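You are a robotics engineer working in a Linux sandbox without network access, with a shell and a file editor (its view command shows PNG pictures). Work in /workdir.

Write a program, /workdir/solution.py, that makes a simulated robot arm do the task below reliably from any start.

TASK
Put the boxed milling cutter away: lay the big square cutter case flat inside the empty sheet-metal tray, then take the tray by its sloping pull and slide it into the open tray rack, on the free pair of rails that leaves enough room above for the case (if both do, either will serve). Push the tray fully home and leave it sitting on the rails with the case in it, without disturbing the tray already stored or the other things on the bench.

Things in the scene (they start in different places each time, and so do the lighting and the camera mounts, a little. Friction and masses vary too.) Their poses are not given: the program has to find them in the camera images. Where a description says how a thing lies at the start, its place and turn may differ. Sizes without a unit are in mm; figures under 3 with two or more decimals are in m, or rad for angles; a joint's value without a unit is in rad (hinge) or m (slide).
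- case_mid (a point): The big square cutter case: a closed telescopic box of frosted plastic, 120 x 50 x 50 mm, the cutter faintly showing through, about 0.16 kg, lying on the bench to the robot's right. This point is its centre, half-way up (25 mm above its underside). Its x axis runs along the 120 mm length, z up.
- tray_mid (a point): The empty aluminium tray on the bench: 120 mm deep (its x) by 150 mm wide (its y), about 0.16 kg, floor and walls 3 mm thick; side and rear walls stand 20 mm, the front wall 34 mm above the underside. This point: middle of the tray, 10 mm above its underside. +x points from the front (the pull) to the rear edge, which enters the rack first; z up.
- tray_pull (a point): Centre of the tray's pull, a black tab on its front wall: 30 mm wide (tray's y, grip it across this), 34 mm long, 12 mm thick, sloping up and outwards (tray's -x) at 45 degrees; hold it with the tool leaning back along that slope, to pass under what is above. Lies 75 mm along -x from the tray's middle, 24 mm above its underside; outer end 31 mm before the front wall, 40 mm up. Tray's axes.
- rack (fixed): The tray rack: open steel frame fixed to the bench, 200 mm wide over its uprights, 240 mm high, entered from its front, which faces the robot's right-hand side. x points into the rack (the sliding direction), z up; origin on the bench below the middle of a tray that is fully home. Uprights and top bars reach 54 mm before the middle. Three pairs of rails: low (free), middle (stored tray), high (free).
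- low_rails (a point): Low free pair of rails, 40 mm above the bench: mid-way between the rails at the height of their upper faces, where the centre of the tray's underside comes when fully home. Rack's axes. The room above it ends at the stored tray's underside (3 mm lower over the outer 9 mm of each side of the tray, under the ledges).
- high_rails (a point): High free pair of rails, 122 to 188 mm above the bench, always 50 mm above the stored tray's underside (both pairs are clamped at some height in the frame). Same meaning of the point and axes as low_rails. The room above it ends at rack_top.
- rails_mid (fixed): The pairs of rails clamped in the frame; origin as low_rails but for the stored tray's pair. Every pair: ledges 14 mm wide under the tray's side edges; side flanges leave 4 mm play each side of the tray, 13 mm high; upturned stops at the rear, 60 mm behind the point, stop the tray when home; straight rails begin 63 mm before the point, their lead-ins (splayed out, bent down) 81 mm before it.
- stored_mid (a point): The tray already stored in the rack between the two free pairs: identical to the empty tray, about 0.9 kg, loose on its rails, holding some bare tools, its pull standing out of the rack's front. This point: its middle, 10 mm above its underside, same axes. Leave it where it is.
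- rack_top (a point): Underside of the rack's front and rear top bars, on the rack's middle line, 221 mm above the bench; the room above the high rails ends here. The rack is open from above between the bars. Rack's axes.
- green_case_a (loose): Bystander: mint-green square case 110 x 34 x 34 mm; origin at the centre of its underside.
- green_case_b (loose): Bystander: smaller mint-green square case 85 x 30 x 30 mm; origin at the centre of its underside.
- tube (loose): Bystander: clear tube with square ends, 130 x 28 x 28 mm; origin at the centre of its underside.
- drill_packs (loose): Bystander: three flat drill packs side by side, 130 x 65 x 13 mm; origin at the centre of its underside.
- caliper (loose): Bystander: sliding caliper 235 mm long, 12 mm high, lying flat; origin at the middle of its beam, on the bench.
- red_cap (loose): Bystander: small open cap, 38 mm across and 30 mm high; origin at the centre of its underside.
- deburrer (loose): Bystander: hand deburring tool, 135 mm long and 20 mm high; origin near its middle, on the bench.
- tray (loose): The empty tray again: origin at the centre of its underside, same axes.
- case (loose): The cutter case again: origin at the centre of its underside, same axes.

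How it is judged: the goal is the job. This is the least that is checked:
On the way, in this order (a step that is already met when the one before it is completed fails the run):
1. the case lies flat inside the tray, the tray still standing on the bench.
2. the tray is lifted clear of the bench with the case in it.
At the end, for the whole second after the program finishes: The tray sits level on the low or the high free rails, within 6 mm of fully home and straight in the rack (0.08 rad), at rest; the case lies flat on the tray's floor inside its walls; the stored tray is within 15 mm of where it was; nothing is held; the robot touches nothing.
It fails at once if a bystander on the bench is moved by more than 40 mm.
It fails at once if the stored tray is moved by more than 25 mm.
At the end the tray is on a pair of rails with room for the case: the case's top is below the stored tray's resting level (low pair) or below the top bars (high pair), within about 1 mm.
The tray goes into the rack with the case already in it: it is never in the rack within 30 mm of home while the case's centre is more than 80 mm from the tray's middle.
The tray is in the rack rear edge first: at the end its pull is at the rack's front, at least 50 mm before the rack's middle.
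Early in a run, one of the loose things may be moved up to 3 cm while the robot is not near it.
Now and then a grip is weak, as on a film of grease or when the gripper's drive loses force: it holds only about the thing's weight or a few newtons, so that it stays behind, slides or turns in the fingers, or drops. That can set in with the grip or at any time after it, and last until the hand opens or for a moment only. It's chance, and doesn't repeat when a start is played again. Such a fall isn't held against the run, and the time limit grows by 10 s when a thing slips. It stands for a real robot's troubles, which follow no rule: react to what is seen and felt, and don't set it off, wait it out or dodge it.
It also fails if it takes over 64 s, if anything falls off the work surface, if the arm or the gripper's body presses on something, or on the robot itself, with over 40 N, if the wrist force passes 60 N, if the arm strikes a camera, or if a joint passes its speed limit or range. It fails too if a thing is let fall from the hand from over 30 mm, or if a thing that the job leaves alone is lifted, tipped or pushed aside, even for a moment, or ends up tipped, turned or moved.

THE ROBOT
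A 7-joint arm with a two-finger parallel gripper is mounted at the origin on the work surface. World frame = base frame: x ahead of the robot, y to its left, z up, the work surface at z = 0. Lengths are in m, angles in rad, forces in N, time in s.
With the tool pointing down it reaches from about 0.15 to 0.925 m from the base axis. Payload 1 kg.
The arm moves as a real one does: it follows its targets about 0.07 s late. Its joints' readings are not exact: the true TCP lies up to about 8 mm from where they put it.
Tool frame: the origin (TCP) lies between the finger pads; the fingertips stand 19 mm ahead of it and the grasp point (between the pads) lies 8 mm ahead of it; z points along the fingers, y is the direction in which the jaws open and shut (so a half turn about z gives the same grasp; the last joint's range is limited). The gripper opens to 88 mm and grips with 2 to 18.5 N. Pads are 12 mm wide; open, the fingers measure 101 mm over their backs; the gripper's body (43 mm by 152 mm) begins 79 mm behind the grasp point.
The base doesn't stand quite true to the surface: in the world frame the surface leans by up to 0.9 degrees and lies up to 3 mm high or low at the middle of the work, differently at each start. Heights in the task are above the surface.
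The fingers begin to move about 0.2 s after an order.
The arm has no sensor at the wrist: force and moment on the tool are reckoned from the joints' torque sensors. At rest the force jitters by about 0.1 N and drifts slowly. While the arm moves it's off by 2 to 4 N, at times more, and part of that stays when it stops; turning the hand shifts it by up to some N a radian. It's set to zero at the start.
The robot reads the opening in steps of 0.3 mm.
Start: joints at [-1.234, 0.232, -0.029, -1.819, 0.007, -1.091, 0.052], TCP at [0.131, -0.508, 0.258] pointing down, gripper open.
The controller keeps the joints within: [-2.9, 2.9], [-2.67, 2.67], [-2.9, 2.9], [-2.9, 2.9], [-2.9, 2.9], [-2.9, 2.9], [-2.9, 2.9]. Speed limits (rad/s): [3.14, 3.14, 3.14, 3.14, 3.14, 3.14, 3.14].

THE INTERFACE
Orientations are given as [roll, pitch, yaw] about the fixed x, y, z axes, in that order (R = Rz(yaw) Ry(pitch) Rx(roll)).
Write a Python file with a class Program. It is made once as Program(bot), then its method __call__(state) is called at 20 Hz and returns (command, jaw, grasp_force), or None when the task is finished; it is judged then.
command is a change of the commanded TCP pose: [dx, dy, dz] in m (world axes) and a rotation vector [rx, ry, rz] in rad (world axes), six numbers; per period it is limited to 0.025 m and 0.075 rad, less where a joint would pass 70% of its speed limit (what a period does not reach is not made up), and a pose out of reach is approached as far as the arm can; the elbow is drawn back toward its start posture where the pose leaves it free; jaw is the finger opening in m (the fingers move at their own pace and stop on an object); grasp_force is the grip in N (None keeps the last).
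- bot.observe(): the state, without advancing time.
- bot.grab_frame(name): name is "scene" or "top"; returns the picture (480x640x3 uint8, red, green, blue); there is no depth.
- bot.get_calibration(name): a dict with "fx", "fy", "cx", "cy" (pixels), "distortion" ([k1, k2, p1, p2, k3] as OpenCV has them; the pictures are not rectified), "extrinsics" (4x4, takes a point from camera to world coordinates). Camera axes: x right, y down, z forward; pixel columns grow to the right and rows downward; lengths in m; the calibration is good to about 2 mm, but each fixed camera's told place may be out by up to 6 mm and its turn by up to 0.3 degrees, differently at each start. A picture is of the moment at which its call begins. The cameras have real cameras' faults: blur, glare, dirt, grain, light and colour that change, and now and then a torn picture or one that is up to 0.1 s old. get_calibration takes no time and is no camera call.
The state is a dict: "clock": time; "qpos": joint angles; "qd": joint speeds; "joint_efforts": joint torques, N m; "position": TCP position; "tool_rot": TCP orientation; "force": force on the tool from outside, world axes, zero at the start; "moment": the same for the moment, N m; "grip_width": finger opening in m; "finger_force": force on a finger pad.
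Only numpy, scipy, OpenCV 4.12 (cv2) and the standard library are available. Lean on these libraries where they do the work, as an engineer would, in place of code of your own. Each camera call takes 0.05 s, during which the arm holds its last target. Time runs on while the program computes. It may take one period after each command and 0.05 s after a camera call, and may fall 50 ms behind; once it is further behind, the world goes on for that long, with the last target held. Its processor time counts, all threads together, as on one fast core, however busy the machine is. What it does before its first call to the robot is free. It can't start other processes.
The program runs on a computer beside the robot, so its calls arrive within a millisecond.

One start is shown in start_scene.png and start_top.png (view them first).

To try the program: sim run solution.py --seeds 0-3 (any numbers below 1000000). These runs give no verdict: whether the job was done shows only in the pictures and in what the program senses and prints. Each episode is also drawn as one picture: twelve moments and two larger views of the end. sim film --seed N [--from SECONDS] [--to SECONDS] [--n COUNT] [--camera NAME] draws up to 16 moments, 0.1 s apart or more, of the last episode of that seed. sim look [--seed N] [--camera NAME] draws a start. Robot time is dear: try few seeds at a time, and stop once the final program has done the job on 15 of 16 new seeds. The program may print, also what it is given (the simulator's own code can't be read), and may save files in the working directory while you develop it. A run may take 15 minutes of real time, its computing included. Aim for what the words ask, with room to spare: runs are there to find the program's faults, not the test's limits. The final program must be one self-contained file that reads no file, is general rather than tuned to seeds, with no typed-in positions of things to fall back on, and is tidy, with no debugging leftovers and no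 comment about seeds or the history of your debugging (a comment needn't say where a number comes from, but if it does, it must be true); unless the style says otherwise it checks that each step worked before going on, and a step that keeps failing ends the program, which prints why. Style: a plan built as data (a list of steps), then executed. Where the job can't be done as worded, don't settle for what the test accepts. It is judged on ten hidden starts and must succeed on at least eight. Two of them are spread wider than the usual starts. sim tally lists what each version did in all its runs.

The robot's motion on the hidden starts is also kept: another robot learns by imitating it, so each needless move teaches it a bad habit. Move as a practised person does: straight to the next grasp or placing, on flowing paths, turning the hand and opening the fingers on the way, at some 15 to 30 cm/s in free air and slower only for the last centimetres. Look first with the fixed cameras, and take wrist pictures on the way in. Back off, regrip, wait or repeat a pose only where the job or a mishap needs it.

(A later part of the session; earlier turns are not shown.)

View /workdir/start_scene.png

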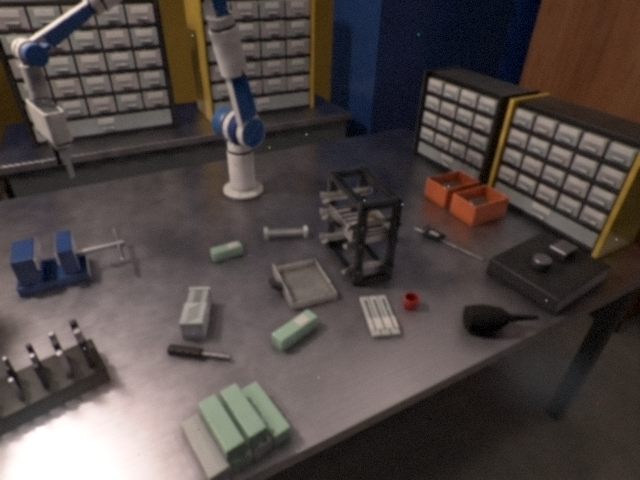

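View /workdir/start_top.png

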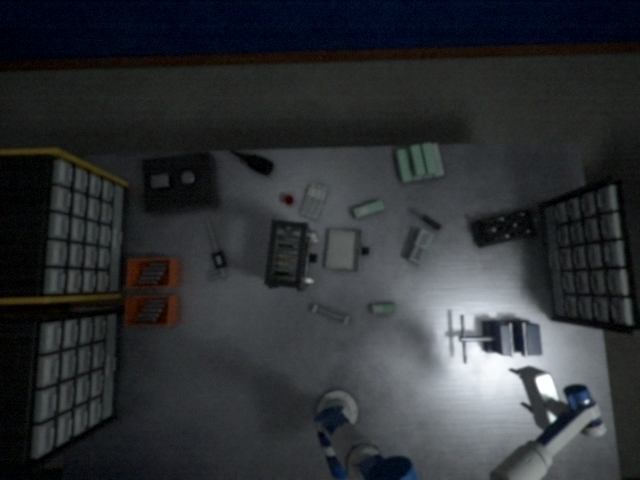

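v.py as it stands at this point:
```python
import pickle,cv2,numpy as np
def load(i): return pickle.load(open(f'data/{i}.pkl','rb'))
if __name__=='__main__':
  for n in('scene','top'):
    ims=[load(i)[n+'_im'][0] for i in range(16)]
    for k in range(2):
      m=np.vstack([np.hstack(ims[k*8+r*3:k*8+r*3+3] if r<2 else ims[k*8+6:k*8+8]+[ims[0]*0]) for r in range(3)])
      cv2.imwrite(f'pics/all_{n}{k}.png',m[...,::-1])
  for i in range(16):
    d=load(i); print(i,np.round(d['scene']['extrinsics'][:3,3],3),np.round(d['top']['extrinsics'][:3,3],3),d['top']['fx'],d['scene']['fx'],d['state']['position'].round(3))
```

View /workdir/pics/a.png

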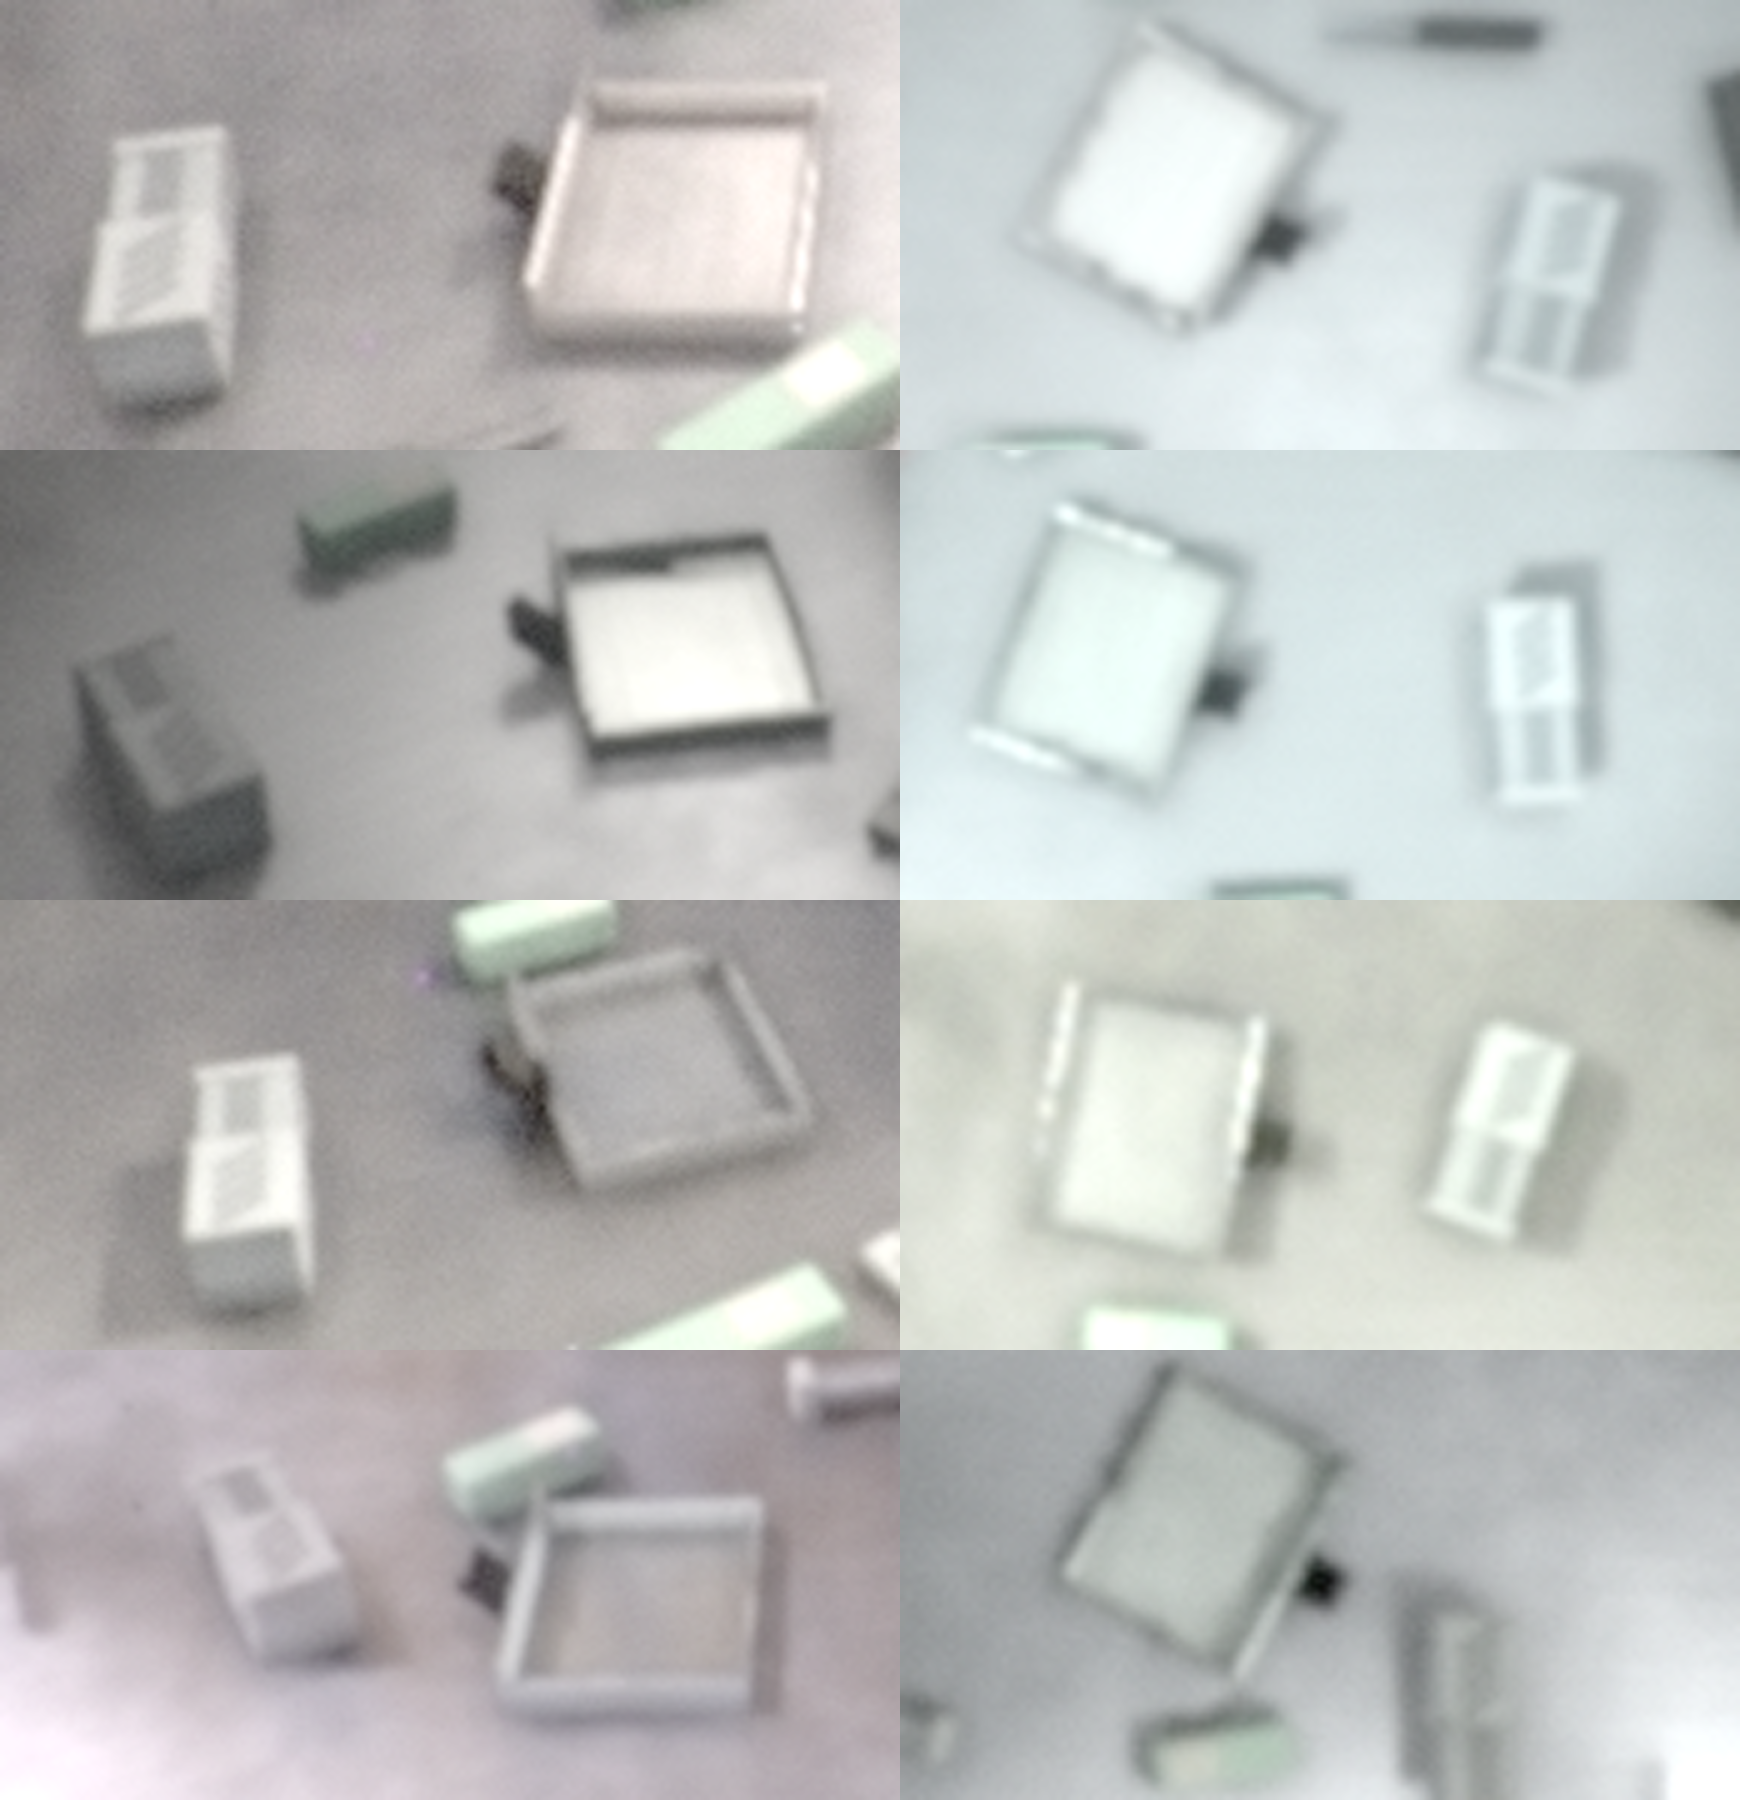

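```bash
cd /workdir; cat > vis.py <<'E'
import numpy as np
import cv2
from scipy.spatial.transform import Rotation

cv2.setNumThreads(1)
MM = 1e-3
UP = np.array([0.0, 0.0, 1.0])


# ---------------------------------------------------------------- geometry

def turn(axis, angle):
    return cv2.Rodrigues(np.asarray(axis, float) * angle)[0]


def rotvec(R):
    return Rotation.from_matrix(R).as_rotvec()


class Pose:
    """A rigid placement: position p and rotation matrix R."""

    def __init__(self, p=(0, 0, 0), R=np.eye(3)):
        self.p, self.R = np.array(p, float), np.array(R, float)

    @classmethod
    def flat(cls, x, y, z, yaw):
        return cls((x, y, z), turn(UP, yaw))

    @property
    def yaw(self):
        return np.arctan2(self.R[1, 0], self.R[0, 0])

    def __call__(self, points):
        return np.asarray(points) @ self.R.T + self.p

    def __mul__(self, other):
        return Pose(self(other.p), self.R @ other.R)

    def inv(self):
        return Pose(-self.p @ self.R, self.R.T)

    def moved(self, shift):
        return Pose(self.p + shift, self.R)


def box(x, y, z, R=np.eye(3)):
    """A box from its extents in mm, turned by R about its centre."""
    lo, hi = np.sort([x, y, z], axis=1).T * MM
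    return (lo + hi) / 2, (hi - lo) / 2, R


def both_sides(x, y, z):
    return [box(x, y, z), box(x, -np.array(y), z)]


def shifted(boxes, shift):
    return [(c + shift, h, R) for c, h, R in boxes]


class Shape:
    """A solid made of boxes, with points sampled along its creases."""

    def __init__(self, boxes, spacing=7 * MM, stretch=35 * MM):
        self.centre, self.half, self.axes = (np.array(v) for v in zip(*boxes))
        points, along, part = [], [], []
        count = 0
        for c, h, R in boxes:
            for a in range(3):
                if h[a] < 4 * MM:
                    continue
                u, v = (a + 1) % 3, (a + 2) % 3
                n = int(np.ceil(2 * h[a] / spacing))
                t = (np.arange(n) + 0.5) / n
                stretches = int(np.ceil(2 * h[a] / stretch))
                corners = np.array([i * R[:, u] + j * R[:, v] for i in (-1, 1) for j in (-1, 1)])
                for i in (-1, 1):
                    for j in (-1, 1):
                        line = (c + i * h[u] * R[:, u] + j * h[v] * R[:, v]
                                + np.outer((2 * t - 1) * h[a], R[:, a]))
                        crease = self._inside(line[:, None] + 0.2 * MM * corners).sum(1) % 2 == 1
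                        points.append(line[crease])
                        along.append(np.tile(R[:, a] * 2 * h[a] / n, (crease.sum(), 1)))
                        part.append(count + (t[crease] * stretches).astype(int))
                        count += stretches
        self.points, self.along, self.part = map(np.concatenate, (points, along, part))

    def _local(self, points):
        flat = self.axes.transpose(1, 0, 2).reshape(3, -1)
        local = (points @ flat).reshape(points.shape[:-1] + (-1, 3))
        return local - np.einsum("bi,bij->bj", self.centre, self.axes)

    def _inside(self, points):
        return (np.abs(self._local(points)) < self.half).all(-1).any(-1)

    def hides(self, points, eye):
        """Which points have this solid between them and the eye (all in its own frame)."""
        start = self._local(points).astype(np.float32)
        ray = self._local(eye).astype(np.float32) - start + np.float32(1e-9)
        half = (self.half - 0.1 * MM).astype(np.float32)
        mid, reach = -start / ray, half / np.abs(ray)
        near, far = mid - reach, mid + reach
        enter = np.maximum(np.maximum(near[..., 0], near[..., 1]), near[..., 2])
        leave = np.minimum(np.minimum(far[..., 0], far[..., 1]), far[..., 2])
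        return ((enter < leave) & (leave > 0)).any(1)


# ---------------------------------------------------------------- the things, in mm

PULL_CENTRE = np.array([-75, 0, 24]) * MM
PULL_BOX = box((-92, -58), (-15, 15), (18, 30), turn((0, 1, 0), np.pi / 4))
TRAY_BOXES = [box((-60, 60), (-75, 75), (0, 3)), box((-60, -57), (-75, 75), (3, 34)),
              box((57, 60), (-75, 75), (3, 20)), *both_sides((-57, 57), (72, 75), (3, 20)),
              PULL_BOX]
RAIL_BOXES = both_sides((-78, 63), (66, 82), (-3, 0)) + both_sides((-78, 63), (79, 82), (0, 13))
LOW_RAILS = 40 * MM
def frame_boxes(xf=-54,xr=54,w=100,t=18,ty=18,top=240,under=221,foot=18,su=221,st=240):
  return [*both_sides((xf, xf+t), (w-ty, w), (0, top)), *both_sides((xr-t, xr), (w-ty, w), (0, top)),
               *both_sides((xf+t, xr-t), (w-ty, w), (su, st)), *both_sides((xf+t, xr-t), (w-ty, w), (0, foot)),
               box((xf, xf+t), (-w+ty, w-ty), (under, top)), box((xr-t, xr), (-w+ty, w-ty), (under, top)),
               box((xf, xf+t), (-w+ty, w-ty), (0, foot)), box((xr-t, xr), (-w+ty, w-ty), (0, foot))]
FRAME_BOXES=frame_boxes()
CASE = Shape([box((-60, 60), (-24.5, 24.5), (0, 50))])
TRAY = Shape(TRAY_BOXES)
FRAME = Shape(FRAME_BOXES)
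RAILS = Shape(RAIL_BOXES)
STORED = Shape(TRAY_BOXES + RAIL_BOXES + shifted(RAIL_BOXES, 50 * MM * UP))


# ---------------------------------------------------------------- seeing

class Camera:
    """A fixed camera and the contrast-normalised gradients of its latest picture."""

    def __init__(self, calibration):
        c = calibration
        self.focal = np.array([c["fx"], c["fy"]])
        self.centre = np.array([c["cx"], c["cy"]])
        self.radial = np.asarray(c["distortion"])[[0, 1, 4]]
        T = np.asarray(c["extrinsics"])
        self.pose = Pose(T[:3, 3], T[:3, :3])

    def project(self, points):
        local = (points - self.pose.p) @ self.pose.R
        xy = local[..., :2] / local[..., 2:]
        r2 = (xy ** 2).sum(-1, keepdims=True)
        k1, k2, k3 = self.radial
        return xy * (1 + r2 * (k1 + r2 * (k2 + r2 * k3))) * self.focal + self.centre

    def load(self, frames):
        self.colour = np.mean(frames, axis=0, dtype=np.float32)
        self.grey = cv2.GaussianBlur(cv2.cvtColor(self.colour, cv2.COLOR_RGB2GRAY), (0, 0), 0.7)
        gx, gy = (cv2.Sobel(self.grey, -1, i, 1 - i, scale=1 / 8) for i in (1, 0))
        energy = gx * gx + gy * gy
        floor = 6 * np.median(energy[::8, ::8])
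        scale = 1 / np.sqrt(cv2.GaussianBlur(energy, (0, 0), 4) + floor)
        self.gradient = cv2.merge([gx * scale, gy * scale])


def sample(image, pixels):
    return cv2.remap(image, pixels.astype(np.float32), None, cv2.INTER_CUBIC)


OFFSETS = np.arange(-8, 8.01, 0.25)
EDGE_BLUR = 1.3
LAM=2.0

class EdgeView:
    """The evidence one camera gives for a model's edges, as a function of small pose changes.

    Every stretch of visible edge has an unknown contrast. The score is the part of the
    picture's gradient that the best contrasts explain, so it holds under any lighting.
    """

    def __init__(self, camera, place, params, others):
        bodies = place(params)
        steps = [place(params + 1e-4 * e) for e in np.eye(len(params))]
        points, along, part, motion = [], [], [], []
        for k, (shape, pose) in enumerate(bodies):
            world = pose(shape.points)
            keep = np.arange(len(world))
            for solid, at in [bodies[k]] + bodies[:k] + bodies[k + 1:] + others:
                back = at.inv()
                keep = keep[~solid.hides(back(world[keep]), back(camera.pose.p))]
            points.append(world[keep])
            along.append(shape.along[keep] @ pose.R.T)
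            part.append(shape.part[keep] + 10000 * k)
            motion.append(np.array([s[k][1](shape.points[keep]) for s in steps]))
        points, along, part = map(np.concatenate, (points, along, part))
        pixels = camera.project(points)
        tangent = camera.project(points + along) - pixels
        normal = tangent[:, ::-1] * (1, -1)
        length = np.linalg.norm(normal, axis=1) + 1e-9
        unit = normal / length[:, None]
        slope = ((camera.project(np.concatenate(motion, axis=1)) - pixels) * unit).sum(-1) / 1e-4
        member = (part == np.unique(part)[:, None]) * length
        member = member[member.sum(1) > 2].astype(np.float32)
        self.pixels = pixels
        self.length = member.sum()
        mean = member / member.sum(1, keepdims=True)
        self.slope = mean @ np.hstack([slope.T, unit])
        across = sample(camera.gradient, pixels[:, None] + OFFSETS[:, None] * unit[:, None])
        self.profile = member @ (across * unit[:, None]).sum(-1).astype(np.float32)
        p = (pixels - pixels.mean(0)).astype(np.float32)
        u = unit.astype(np.float32)
        d2 = (p * p).sum(1)
        near = np.exp(np.maximum((2 * p @ p.T - d2 - d2[:, None]) / (4 * EDGE_BLUR ** 2), -30))
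        overlap = member @ (near * (u @ u.T)) @ member.T / (2 * np.sqrt(np.pi) * EDGE_BLUR)
        self.weight = np.linalg.inv(overlap + np.diag(0.3 * member.sum(1) + LAM)).astype(np.float32)

    def score(self, change):
        """Scores for rows of [parameter changes, picture shift in pixels]."""
        at = np.clip((change @ self.slope.T - OFFSETS[0]) * 4, 0, len(OFFSETS) - 1.001)
        low = at.astype(int)
        frac = (at - low).astype(np.float32)
        low += np.arange(len(self.profile)) * len(OFFSETS)
        seen = self.profile.take(low) * (1 - frac) + self.profile.take(low + 1) * frac
        return ((seen @ self.weight) * seen).sum(1)


DRAWS = np.random.default_rng(0).standard_normal((200, 12))
DRAWS = np.vstack([np.zeros(12), DRAWS, -DRAWS])
TRUST = 0.15

def fit(cameras, place, guess, spread, slack, others=(), passes=2):
    """Fit place(params) -> [(shape, pose)] to both pictures.

    The last camera's picture may slide by about slack pixels against the first one's.
    Returns the parameters, that slide, and each camera's score per pixel of edge.
    """
    n = len(guess)
    prior = np.r_[guess, 0, 0]
    spread = np.r_[spread, slack, slack]
    best, width = prior.copy(), spread.copy()
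    for _ in range(passes):
        origin = np.r_[best[:n], 0, 0]
        views = [EdgeView(c, place, origin[:n], list(others)) for c in cameras]
        masks = [np.r_[np.ones(n), i, i] for i in range(len(views))]
        root = np.diag(width)
        for _ in range(6):
            trials = best + DRAWS[:, :n + 2] @ root.T
            scores = np.array([v.score((trials - origin) * m) for v, m in zip(views, masks)])
            merit = TRUST * scores.sum(0) - 0.5 * (((trials - prior) / spread) ** 2).sum(1)
            elite = trials[np.argsort(-merit)[:24]]
            best = elite[:8].mean(0)
            root = np.linalg.cholesky(np.cov(elite.T) + 0.1 * root @ root.T)
        width = spread * 0.3
    return best[:n], best[n:], scores[:, 0], np.array([v.length for v in views])


GRID = 4 * MM
BENCH_X = np.arange(0.16, 0.88, GRID)
BENCH_Y = np.arange(-0.60, 0.60, GRID)


def outline_candidates(cameras, rectangles, height, yaws, count):
    """Places (x, y, yaw) where both cameras see the given level rectangles at that height."""
    grid = np.stack([*np.meshgrid(BENCH_X, BENCH_Y), np.full((len(BENCH_Y), len(BENCH_X)), height)], -1)
    fields = []
    for camera in cameras:
        pixels = camera.project(grid)
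        g = sample(camera.gradient, pixels)
        du, dv = np.gradient(pixels, axis=(1, 0))
        direction = (g * du).sum(-1) + 1j * (g * dv).sum(-1)
        strength = np.minimum(np.linalg.norm(g, axis=-1), 1.5)
        field = strength * (direction / (np.abs(direction) + 1e-6)) ** 2
        fields.append([field.real.astype(np.float32), field.imag.astype(np.float32)])
    reach = int(np.hypot(*np.max(rectangles, axis=0)) / GRID) + 2
    maps = []
    for yaw in yaws:
        kernel = np.zeros((2, 2 * reach + 1, 2 * reach + 1), np.uint8)
        for a, b in rectangles:
            corners = np.array([(a, b), (a, -b), (-a, -b), (-a, b)]) @ turn(UP, yaw)[:2, :2].T
            corners = np.round((corners / GRID + reach) * 16).astype(int).tolist()
            for i in range(4):
                cv2.line(kernel[i % 2], corners[i], corners[i - 1 if False else (i + 1) % 4], 255, 1, cv2.LINE_AA, 4)
        kernel = (kernel[0].astype(np.float32) - kernel[1]) / kernel.sum()
        first, second = (cv2.filter2D(re * np.float32(np.cos(2 * yaw)) + im * np.float32(np.sin(2 * yaw)), -1, kernel,
                                      borderType=cv2.BORDER_CONSTANT) for re, im in fields)
        maps.append(first + cv2.dilate(second, np.ones((7, 7), np.uint8)))
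    maps = np.array(maps)
    top, which = maps.max(0), maps.argmax(0)
    found = []
    for _ in range(count):
        row, col = np.unravel_index(top.argmax(), top.shape)
        found.append((BENCH_X[col], BENCH_Y[row], yaws[which[row, col]], top[row,col]))
        cv2.circle(top, (int(col), int(row)), 6, -1.0, -1)
    return found
E
cat > t1.py <<'E'
from vis import *
from v import load
import time,pickle
def cams(d):
    cs=[Camera(d[n]) for n in('top','scene')]
    for c,n in zip(cs,('top','scene')): c.load(d[n+'_im'][:3])
    return cs
def draw(c,bodies,shift=(0,0),others=[],size=50,Z=4):
    v=EdgeView(c,lambda p:bodies,np.zeros(1),others); px=v.pixels+shift
    m=np.round((px.min(0)+px.max(0))/2).astype(int); a=cv2.getRectSubPix(c.colour,(2*size+1,2*size+1),(float(m[0]),float(m[1])))
    a=((a/np.percentile(a,99)).clip(0,1)**0.6*255).astype(np.uint8)
    a=cv2.resize(a,None,fx=Z,fy=Z,interpolation=cv2.INTER_CUBIC)
    for p in px: cv2.circle(a,tuple(np.round(((p-m+size+.5)*Z-.5)).astype(int).tolist()),1,(255,0,0),-1)
    return a
if __name__=='__main__':
  res={}
  for i in range(16):
    d=load(i); cs=cams(d); res[i]={}
    for name,sh,rect,h,yaws in[('rack',FRAME,[(.054,.1),(.036,.082)],.24,np.radians(np.arange(30,151,5))),('tray',TRAY,[(.059,.074)],.016,np.radians(np.arange(0,180,6))),('case',CASE,[(.06,.024)],.05,np.radians(np.arange(-90,90,6)))]:
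        t=time.process_time()
        C=outline_candidates(cs,rect,h,yaws,3); t1=time.process_time()
        out=[]
        for c in C:
            p,s,sc,L=fit(cs,lambda p:[(sh,Pose.flat(p[0],p[1],0,p[2]))],c[:3],[.006,.006,.06],2.5)
            out.append((sc.sum(),p,s,sc/L,c[3]))
        b=max(out,key=lambda o:o[0]); res[i][name]=b
        print(i,name,b[1].round(3),b[2].round(1),b[3].round(2),[(int(o[0]),round(float(o[4]),2)) for o in out],'%.2f %.2f'%(t1-t,time.process_time()-t1))
  pickle.dump(res,open('res.pkl','wb'))
E
OMP_NUM_THREADS=1 OPENBLAS_NUM_THREADS=1 python3 t1.py
```

```text
0 rack [0.493 0.31  1.05 ] [-0.9 -5. ] [0.49 0.52] [(1247, 1.4), (1177, 1.08), (1175, 1.01)] 0.12 0.13
0 tray [ 0.597 -0.187  1.044] [ 1.1 -3.3] [0.48 0.57] [(578, 1.65), (603, 1.56), (452, 1.18)] 0.17 0.04
0 case [ 0.523 -0.396 -0.316] [-2.4 -3. ] [1.02 0.86] [(352, 1.84), (325, 1.38), (190, 1.37)] 0.14 0.02
1 rack [0.537 0.294 1.079] [ 0.2 -2.3] [0.46 0.31] [(900, 1.16), (573, 0.89), (805, 0.87)] 0.11 0.11
1 tray [ 0.632 -0.094  1.044] [ 1.7 -0.9] [0.48 0.56] [(587, 1.55), (575, 1.26), (570, 1.21)] 0.16 0.03
1 case [ 0.43  -0.399 -0.231] [-1.5 -1.1] [1.29 1.31] [(474, 2.08), (232, 1.28), (370, 1.27)] 0.13 0.02
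2 rack [0.481 0.314 1.479] [-0.9  2.9] [0.4  0.47] [(1113, 1.21), (993, 0.96), (710, 0.89)] 0.11 0.11
2 tray [0.581 0.014 1.197] [-0.3  1.8] [0.53 0.82] [(710, 1.79), (714, 1.43), (685, 1.2)] 0.16 0.03
2 case [ 0.538 -0.234  0.006] [-3.1  4.9] [1.16 0.64] [(301, 1.81), (242, 1.37), (167, 1.1)] 0.14 0.02
3 rack [0.585 0.3   1.088] [-0.1 -0.7] [0.54 0.43] [(1205, 1.38), (1204, 1.21), (1202, 0.97)] 0.11 0.11
3 tray [ 0.534 -0.058  1.394] [ 0.8 -2.7] [0.53 0.49] [(526, 1.6), (504, 1.18), (340, 1.06)] 0.16 0.03
3 case [ 0.529 -0.27  -0.354] [ 0.3 -0.3] [1.34 1.06] [(413, 2.29), (223, 1.36), (338, 1.34)] 0.14 0.02
4 rack [0.453 0.279 1.316] [1.4 0.8] [0.56 0.31] [(971, 1.22), (812, 1.0), (898, 0.99)] 0.11 0.11
4 tray [ 0.596 -0.078  1.759] [5.  0.2] [0.48 0.57] [(497, 1.64), (566, 1.54), (543, 1.28)] 0.15 0.03
4 case [ 0.402 -0.399 -0.294] [1.3 2.6] [1.21 1.27] [(448, 2.0), (338, 1.41), (216, 1.26)] 0.13 0.02
5 rack [0.456 0.218 1.399] [1.  3.6] [0.56 0.41] [(1088, 1.55), (973, 1.28), (695, 1.03)] 0.11 0.10
5 tray [ 0.488 -0.143  1.082] [2.2 0.5] [0.55 0.69] [(655, 1.69), (619, 1.6), (610, 1.34)] 0.16 0.03
5 case [ 0.76  -0.197  1.232] [0.5 6. ] [0.63 0.78] [(191, 1.4), (280, 1.23), (153, 1.15)] 0.14 0.02
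6 rack [0.559 0.158 1.121] [ 0.7 -1.5] [0.55 0.56] [(1352, 1.71), (1350, 1.39), (1179, 0.99)] 0.11 0.10
6 tray [0.468 0.005 1.414] [ 1.1 -1. ] [0.53 0.7 ] [(619, 1.7), (618, 1.39), (410, 1.29)] 0.17 0.03
6 case [ 0.52  -0.398  0.223] [0.9 1. ] [1.09 1.2 ] [(419, 1.98), (198, 1.32), (395, 1.32)] 0.13 0.02
7 rack [0.478 0.34  1.175] [-0.4 -0.8] [0.52 0.43] [(1089, 1.14), (938, 0.84), (1056, 0.83)] 0.11 0.11
7 tray [ 0.529 -0.171  0.91 ] [0.3 2.3] [0.45 0.55] [(546, 1.6), (520, 1.41), (534, 1.1)] 0.16 0.03
7 case [ 0.428 -0.328 -0.414] [-2.4  2.1] [1.02 0.98] [(348, 1.9), (304, 1.37), (238, 1.18)] 0.14 0.02
8 rack [0.664 0.197 1.16 ] [ 2.6 -2. ] [0.48 0.23] [(866, 1.02), (633, 0.72), (634, 0.69)] 0.11 0.12
8 tray [ 0.455 -0.128  0.944] [ 3.6 -0.2] [0.44 0.28] [(375, 1.46), (390, 1.27), (350, 1.03)] 0.16 0.04
8 case [ 0.58  -0.288  0.488] [ 0.5 -0.4] [1.54 0.99] [(442, 2.11), (200, 1.34), (340, 1.33)] 0.14 0.02
9 rack [0.563 0.276 1.119] [ 2.3 -0.4] [0.51 0.53] [(1307, 1.45), (1188, 0.96), (875, 0.85)] 0.11 0.12
9 tray [4.390e-01 1.000e-03 1.829e+00] [ 3.7 -0.3] [0.5  0.74] [(615, 1.68), (615, 1.41), (405, 1.38)] 0.16 0.03
9 case [ 0.445 -0.257  0.417] [1.8 0.7] [1.08 0.82] [(327, 2.05), (318, 1.39), (315, 1.17)] 0.14 0.02
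10 rack [0.579 0.21  1.395] [-1.8 -0.1] [0.51 0.52] [(1261, 1.39), (1038, 1.02), (1110, 0.91)] 0.11 0.11
10 tray [ 0.502 -0.063  1.387] [-1.4  1.5] [0.32 0.56] [(475, 1.66), (476, 1.45), (479, 1.29)] 0.16 0.04
10 case [ 0.484 -0.313  0.178] [-1.3 -2.4] [1.11 0.87] [(330, 2.09), (286, 1.67), (189, 1.3)] 0.14 0.02
11 rack [0.431 0.285 1.069] [-0.4  2. ] [0.48 0.32] [(924, 1.16), (751, 0.98), (645, 0.95)] 0.12 0.12
11 tray [ 0.446 -0.019  1.448] [-2.9  2.5] [0.46 0.38] [(419, 1.56), (411, 1.17), (315, 1.1)] 0.17 0.04
11 case [ 0.47  -0.426 -0.229] [-2.   2.4] [0.81 1.05] [(364, 1.7), (333, 1.3), (271, 1.23)] 0.15 0.02
12 rack [0.434 0.181 1.133] [-0.7  3. ] [0.56 0.43] [(1094, 1.46), (955, 1.13), (754, 1.01)] 0.11 0.12
12 tray [ 0.585 -0.14   1.113] [-0.5  1.8] [0.59 0.63] [(680, 1.79), (675, 1.6), (676, 1.22)] 0.16 0.04
12 case [ 0.479 -0.325 -0.305] [-1.9  2.7] [0.9  1.09] [(358, 2.16), (321, 1.56), (329, 1.21)] 0.14 0.02
13 rack [0.557 0.24  1.432] [-0.2  2.5] [0.53 0.35] [(1040, 1.23), (702, 0.95), (911, 0.94)] 0.11 0.11
13 tray [ 0.644 -0.149  1.315] [-0.6  2.6] [0.61 0.55] [(650, 1.75), (559, 1.49), (644, 1.16)] 0.16 0.03
13 case [ 0.397 -0.208 -0.116] [-1.   0.2] [1.3  1.12] [(375, 2.07), (253, 1.49), (303, 1.47)] 0.14 0.02
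14 rack [0.489 0.203 1.058] [0.3 1.8] [0.54 0.28] [(893, 1.25), (784, 0.91), (819, 0.88)] 0.11 0.11
14 tray [4.490e-01 1.000e-03 1.217e+00] [-2.5  3.5] [0.48 0.26] [(365, 1.46), (341, 1.02), (300, 0.96)] 0.16 0.03
14 case [ 0.56  -0.223  0.601] [-0.7  3.7] [1.04 0.72] [(306, 1.92), (222, 1.32), (197, 1.08)] 0.14 0.02
15 rack [0.562 0.148 1.155] [-2.2  1.4] [0.47 0.49] [(1168, 1.24), (1048, 1.0), (1011, 0.8)] 0.11 0.10
15 tray [0.48  0.018 1.082] [ 0.  -0.3] [0.39 0.59] [(484, 1.55), (410, 1.37), (303, 1.23)] 0.16 0.03
15 case [ 0.544 -0.43  -0.063] [-1.7 -0.5] [0.72 0.97] [(334, 1.86), (195, 1.21), (213, 1.18)] 0.14 0.02
```

```bash
cd /workdir; cat > t2.py <<'E'
from t1 import *
res=pickle.load(open('res.pkl','rb'))
rows=[]
for i in [0,2,5,9,12]:
    cs=cams(load(i)); r=[]
    for name,sh,size,Z in[('tray',TRAY,44,4),('case',CASE,29,6)]:
        _,p,s,_,_=res[i][name]
        for k in (0,1): r.append(cv2.resize(draw(cs[k],[(sh,Pose.flat(p[0],p[1],0,p[2]))],s*k,size=size if k else min(size,35),Z=8),(400,400),interpolation=cv2.INTER_AREA))
    rows.append(np.hstack(r))
cv2.imwrite('pics/a.png',np.vstack(rows)[...,::-1])
rows=[]
for i in [5,6,9,10]:
    cs=cams(load(i)); _,p,s,_,_=res[i]['rack']
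    rows.append(np.vstack([draw(cs[k],[(FRAME,Pose.flat(p[0],p[1],0,p[2]))],s*k,size=62,Z=4) for k in (0,1)]))
cv2.imwrite('pics/b.png',np.hstack(rows)[...,::-1])
E
python3 t2.py
```

View /workdir/pics/a.png

View /workdir/pics/b.png

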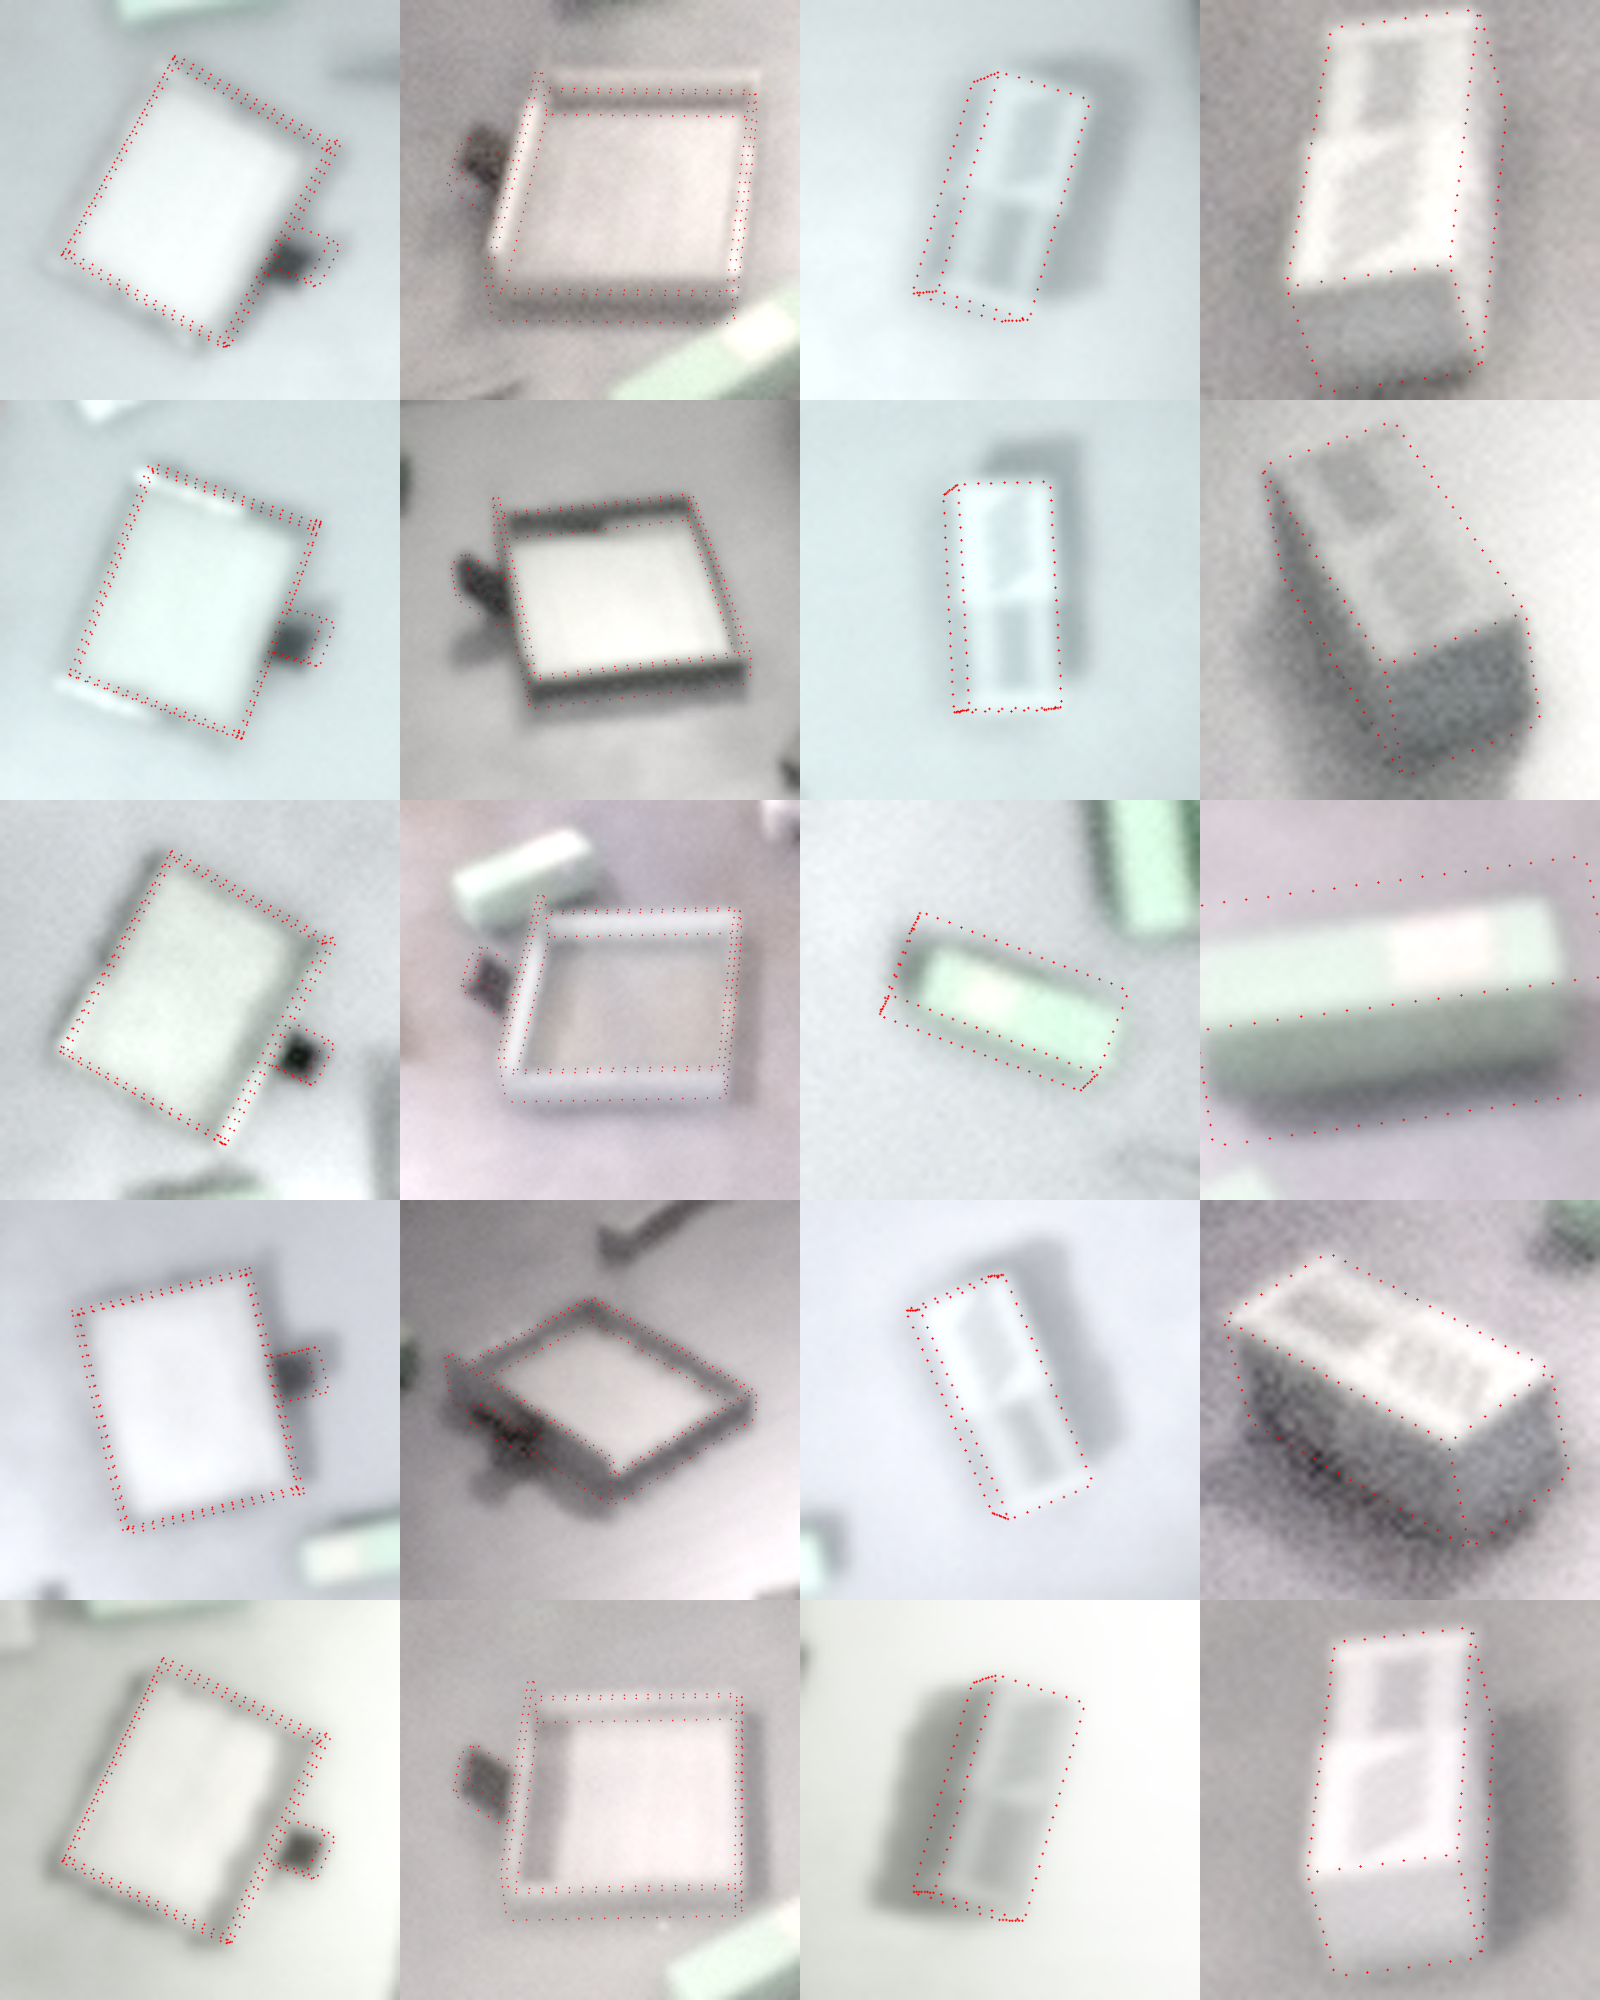

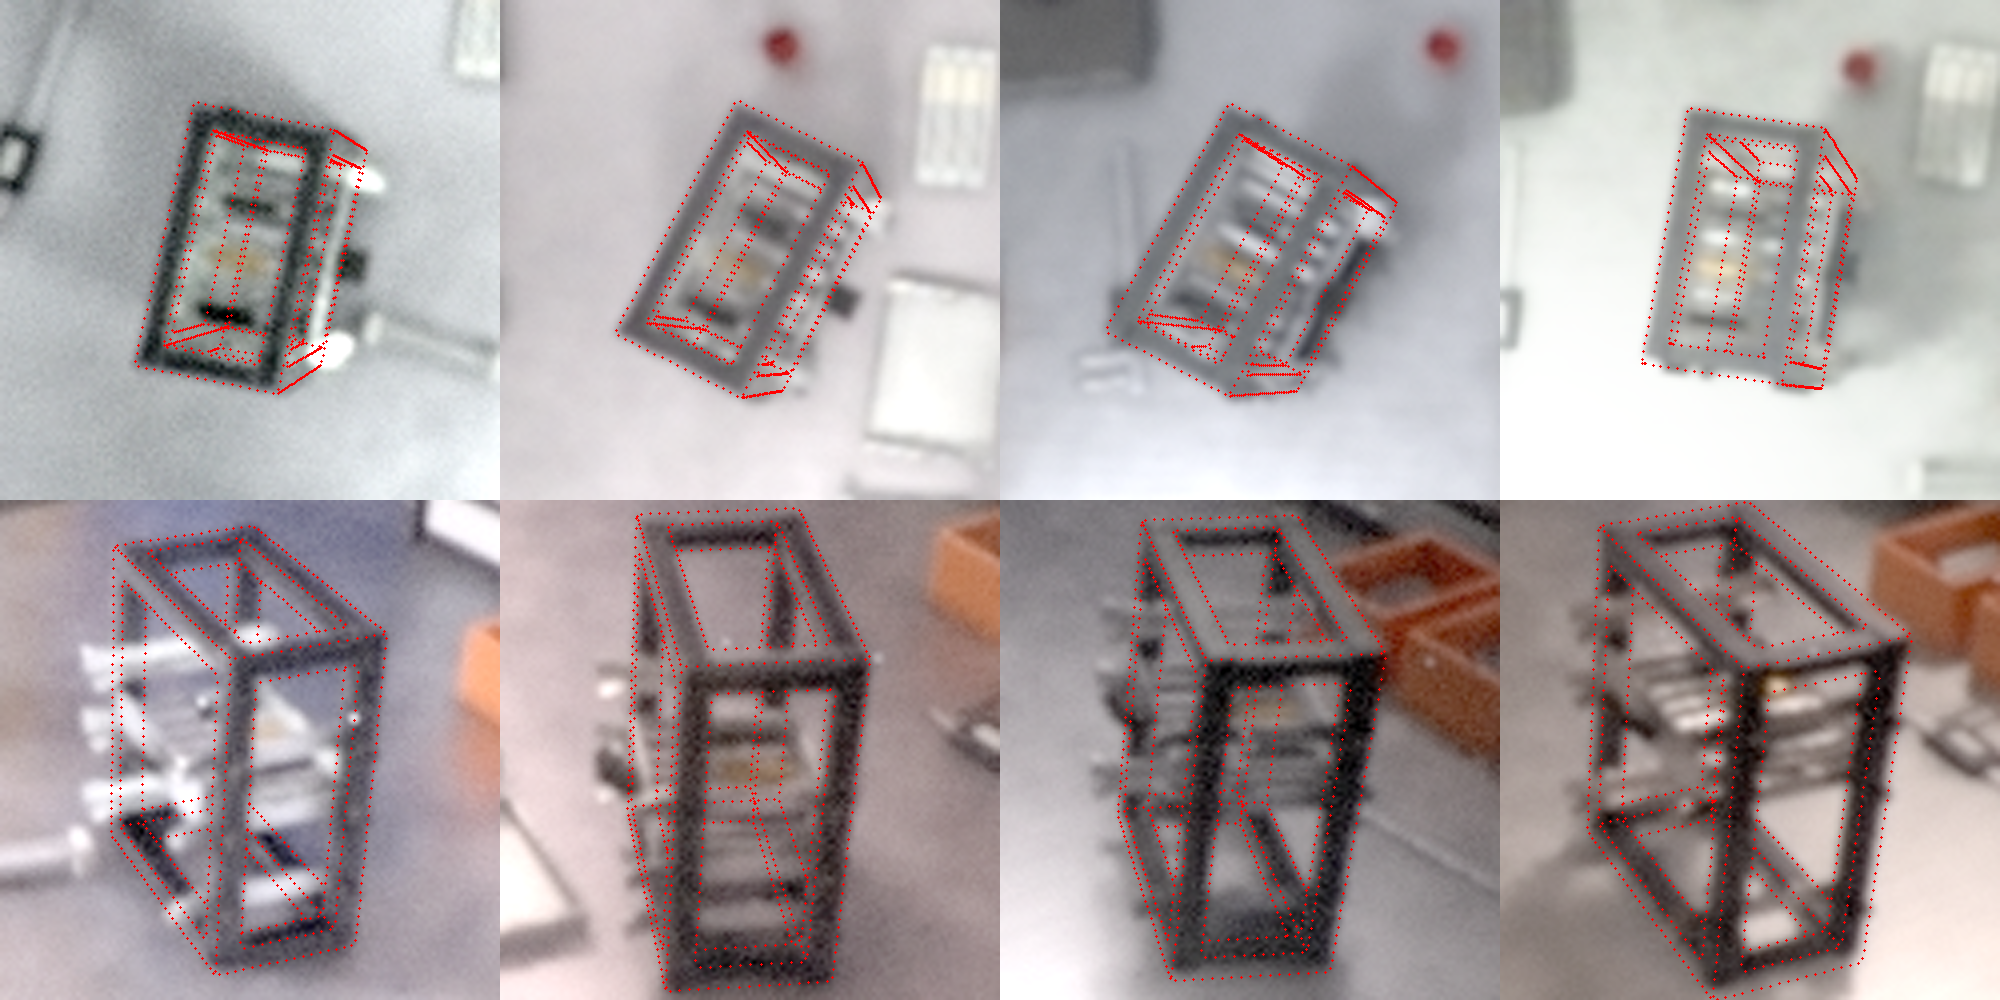

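```bash
cd /workdir; python3 - <<'E'
s=open('vis.py').read()
s=s.replace("def __init__(self, boxes, spacing=7 * MM, stretch=35 * MM):","def __init__(self, boxes, black=(), spacing=7 * MM, stretch=35 * MM):\n        boxes = [*boxes, *black]")
s=s.replace("points, along, part = [], [], []\n        count = 0\n        for c, h, R in boxes:","points, along, part, faces = [], [], [], []\n        count = 0\n        for k, (c, h, R) in enumerate(boxes):\n            dark = k >= len(boxes) - len(black)")
s=s.replace("""                        count += stretches
        self.points, self.along, self.part = map(np.concatenate, (points, along, part))""","""                        faces.append(np.tile(dark * np.array([i * R[:, u], j * R[:, v]]), (crease.sum(), 1, 1)))
                        count += stretches
        self.points, self.along, self.part, self.black_faces = map(np.concatenate, (points, along, part, faces))""")
s=s.replace("(3, 20)),\n              PULL_BOX]","(3, 20))]")
s=s.replace("Shape(TRAY_BOXES)","Shape(TRAY_BOXES, [PULL_BOX])").replace("50 * MM * UP))","50 * MM * UP), [PULL_BOX])")
s=s.replace("points, along, part, motion = [], [], [], []","points, along, part, motion, outward = [], [], [], [], []")
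s=s.replace("            part.append(shape.part[keep] + 10000 * k)\n","""            part.append(shape.part[keep] + 10000 * k)
            faces = shape.black_faces[keep] @ pose.R.T
            facing = (faces * (camera.pose.p - world[keep])[:, None]).sum(-1)
            outward.append(faces.sum(1) * (facing.prod(1) < 0)[:, None])
""")
s=s.replace("points, along, part = map(np.concatenate, (points, along, part))\n        pixels","points, along, part, outward = map(np.concatenate, (points, along, part, outward))\n        pixels")
s=s.replace("        across = sample","        self.polarity = BLACK * mean @ np.sign(((camera.project(points + outward * MM) - pixels) * unit).sum(1))\n        across = sample")
s=s.replace("((seen @ self.weight) * seen)","((seen @ self.weight + self.polarity) * seen)")
s=s.replace("LAM=2.0","LAM=2.0\nBLACK=2.0\nGAM=1.0\nREG=0.3\nNS=4\nPRE=0.7").replace("0.3 * member","REG * member").replace("(0, 0), 4)","(0, 0), NS)")
s=s.replace("cv2.cvtColor(self.colour, cv2.COLOR_RGB2GRAY), (0, 0), 0.7)","cv2.cvtColor(self.colour, cv2.COLOR_RGB2GRAY)**GAM, (0, 0), PRE)")
s=s.replace("floor = 6 * np.median(energy[::8, ::8])","level = cv2.blur(self.grey, (15, 15)) ** (2 - 2 / GAM) + 1e-3\n        floor = 6 * np.median(energy[::8, ::8] / level[::8, ::8]) * level")
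open('vis.py','w').write(s)
E
export OMP_NUM_THREADS=1 OPENBLAS_NUM_THREADS=1
cat > t3.py <<'E'
from t1 import *
import vis
res=pickle.load(open('res.pkl','rb'))
S=[i for i in range(16) if i!=5]
D={i:load(i) for i in range(16)}
def tray(o=0,t=3,h=20,hf=34,fl=3):
    return Shape([box((-60-o, 60+o), (-75-o, 75+o), (0, fl)), box((-60-o, -60-o+t), (-75-o, 75+o), (fl, hf)),
              box((60+o-t, 60+o), (-75-o, 75+o), (fl, h)), *both_sides((-60-o+t, 60+o-t), (75+o-t, 75+o), (fl, h))],[PULL_BOX])
def ev(tr,tag):
    E=[];SC=[]
    for i in S:
        cs=cams(D[i]); o={}
        for name,sh in(('rack',FRAME),('tray',tr),('case',CASE)):
            p,s,sc,L=fit(cs,lambda p:[(sh,Pose.flat(p[0],p[1],0,p[2]))],res[i][name][1],[.006,.006,.05],3,passes=3)
            o[name]=(p,s,sc)
        f=(o['tray'][0][1]-o['case'][0][1])/(o['rack'][0][1]-o['case'][0][1])
        E.append(np.r_[o['tray'][1]-(o['rack'][1]*f+o['case'][1]*(1-f)),o['rack'][1]-o['case'][1]]); SC.append(np.r_[o['tray'][2],o['rack'][2],o['case'][2]])
    print(tag,np.mean(E,0).round(2),np.std(E,0).round(2),np.mean(SC,0).round(),flush=True)
if __name__=='__main__':
  for vis.GAM in (1,2.2):
    for vis.BLACK in (0,3,8): ev(TRAY,(vis.GAM,vis.BLACK))
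  vis.BLACK=3
  for vis.GAM in (1,2.2):
    for kw in [dict(o=1,t=5,h=22,hf=36),dict(o=2,t=6,h=22,hf=36),dict(o=1,t=5),dict(t=5),dict(o=2,t=3)]: ev(tray(**kw),(vis.GAM,kw))
E
python3 t3.py
```

```text
(1, 0) [ 1.17 -0.12  0.9  -0.54] [1.6  1.54 0.94 1.7 ] [231. 320. 481. 615. 154. 219.]
(1, 3) [ 1.35 -0.4   0.9  -0.54] [1.23 1.35 0.94 1.7 ] [308. 423. 481. 615. 154. 219.]
(1, 8) [ 0.97 -0.31  0.9  -0.54] [0.98 0.98 0.94 1.7 ] [449. 602. 481. 615. 154. 219.]
(2.2, 0) [ 1.27 -0.39  0.64 -0.36] [1.54 1.68 0.93 1.72] [214. 306. 448. 541. 156. 214.]
(2.2, 3) [ 1.49 -0.9   0.64 -0.36] [1.4  1.23 0.93 1.72] [286. 403. 448. 541. 156. 214.]
(2.2, 8) [ 1.28 -0.85  0.64 -0.36] [1.33 1.08 0.93 1.72] [418. 564. 448. 541. 156. 214.]
(1, {'o': 1, 't': 5, 'h': 22, 'hf': 36}) [ 1.66 -0.02  0.9  -0.54] [1.61 1.38 0.94 1.7 ] [344. 430. 481. 615. 154. 219.]
(1, {'o': 2, 't': 6, 'h': 22, 'hf': 36}) [ 1.77  0.19  0.9  -0.54] [1.4  1.33 0.94 1.7 ] [361. 428. 481. 615. 154. 219.]
(1, {'o': 1, 't': 5}) [ 1.51 -0.54  0.9  -0.54] [1.61 1.31 0.94 1.7 ] [342. 429. 481. 615. 154. 219.]
(1, {'t': 5}) [ 1.45 -0.64  0.9  -0.54] [1.64 1.22 0.94 1.7 ] [345. 427. 481. 615. 154. 219.]
(1, {'o': 2, 't': 3}) [ 0.75 -0.44  0.9  -0.54] [1.05 1.13 0.94 1.7 ] [330. 407. 481. 615. 154. 219.]
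(2.2, {'o': 1, 't': 5, 'h': 22, 'hf': 36}) [ 1.69 -0.2   0.64 -0.36] [1.49 1.24 0.93 1.72] [316. 419. 448. 541. 156. 214.]
(2.2, {'o': 2, 't': 6, 'h': 22, 'hf': 36}) [ 1.4  -0.02  0.64 -0.36] [1.69 1.36 0.93 1.72] [328. 420. 448. 541. 156. 214.]
(2.2, {'o': 1, 't': 5}) [ 1.64 -0.71  0.64 -0.36] [1.64 1.28 0.93 1.72] [314. 417. 448. 541. 156. 214.]
(2.2, {'t': 5}) [ 1.54 -0.81  0.64 -0.36] [1.66 1.26 0.93 1.72] [319. 422. 448. 541. 156. 214.]
(2.2, {'o': 2, 't': 3}) [ 0.36 -0.95  0.64 -0.36] [2.03 1.59 0.93 1.72] [304. 388. 448. 541. 156. 214.]
```

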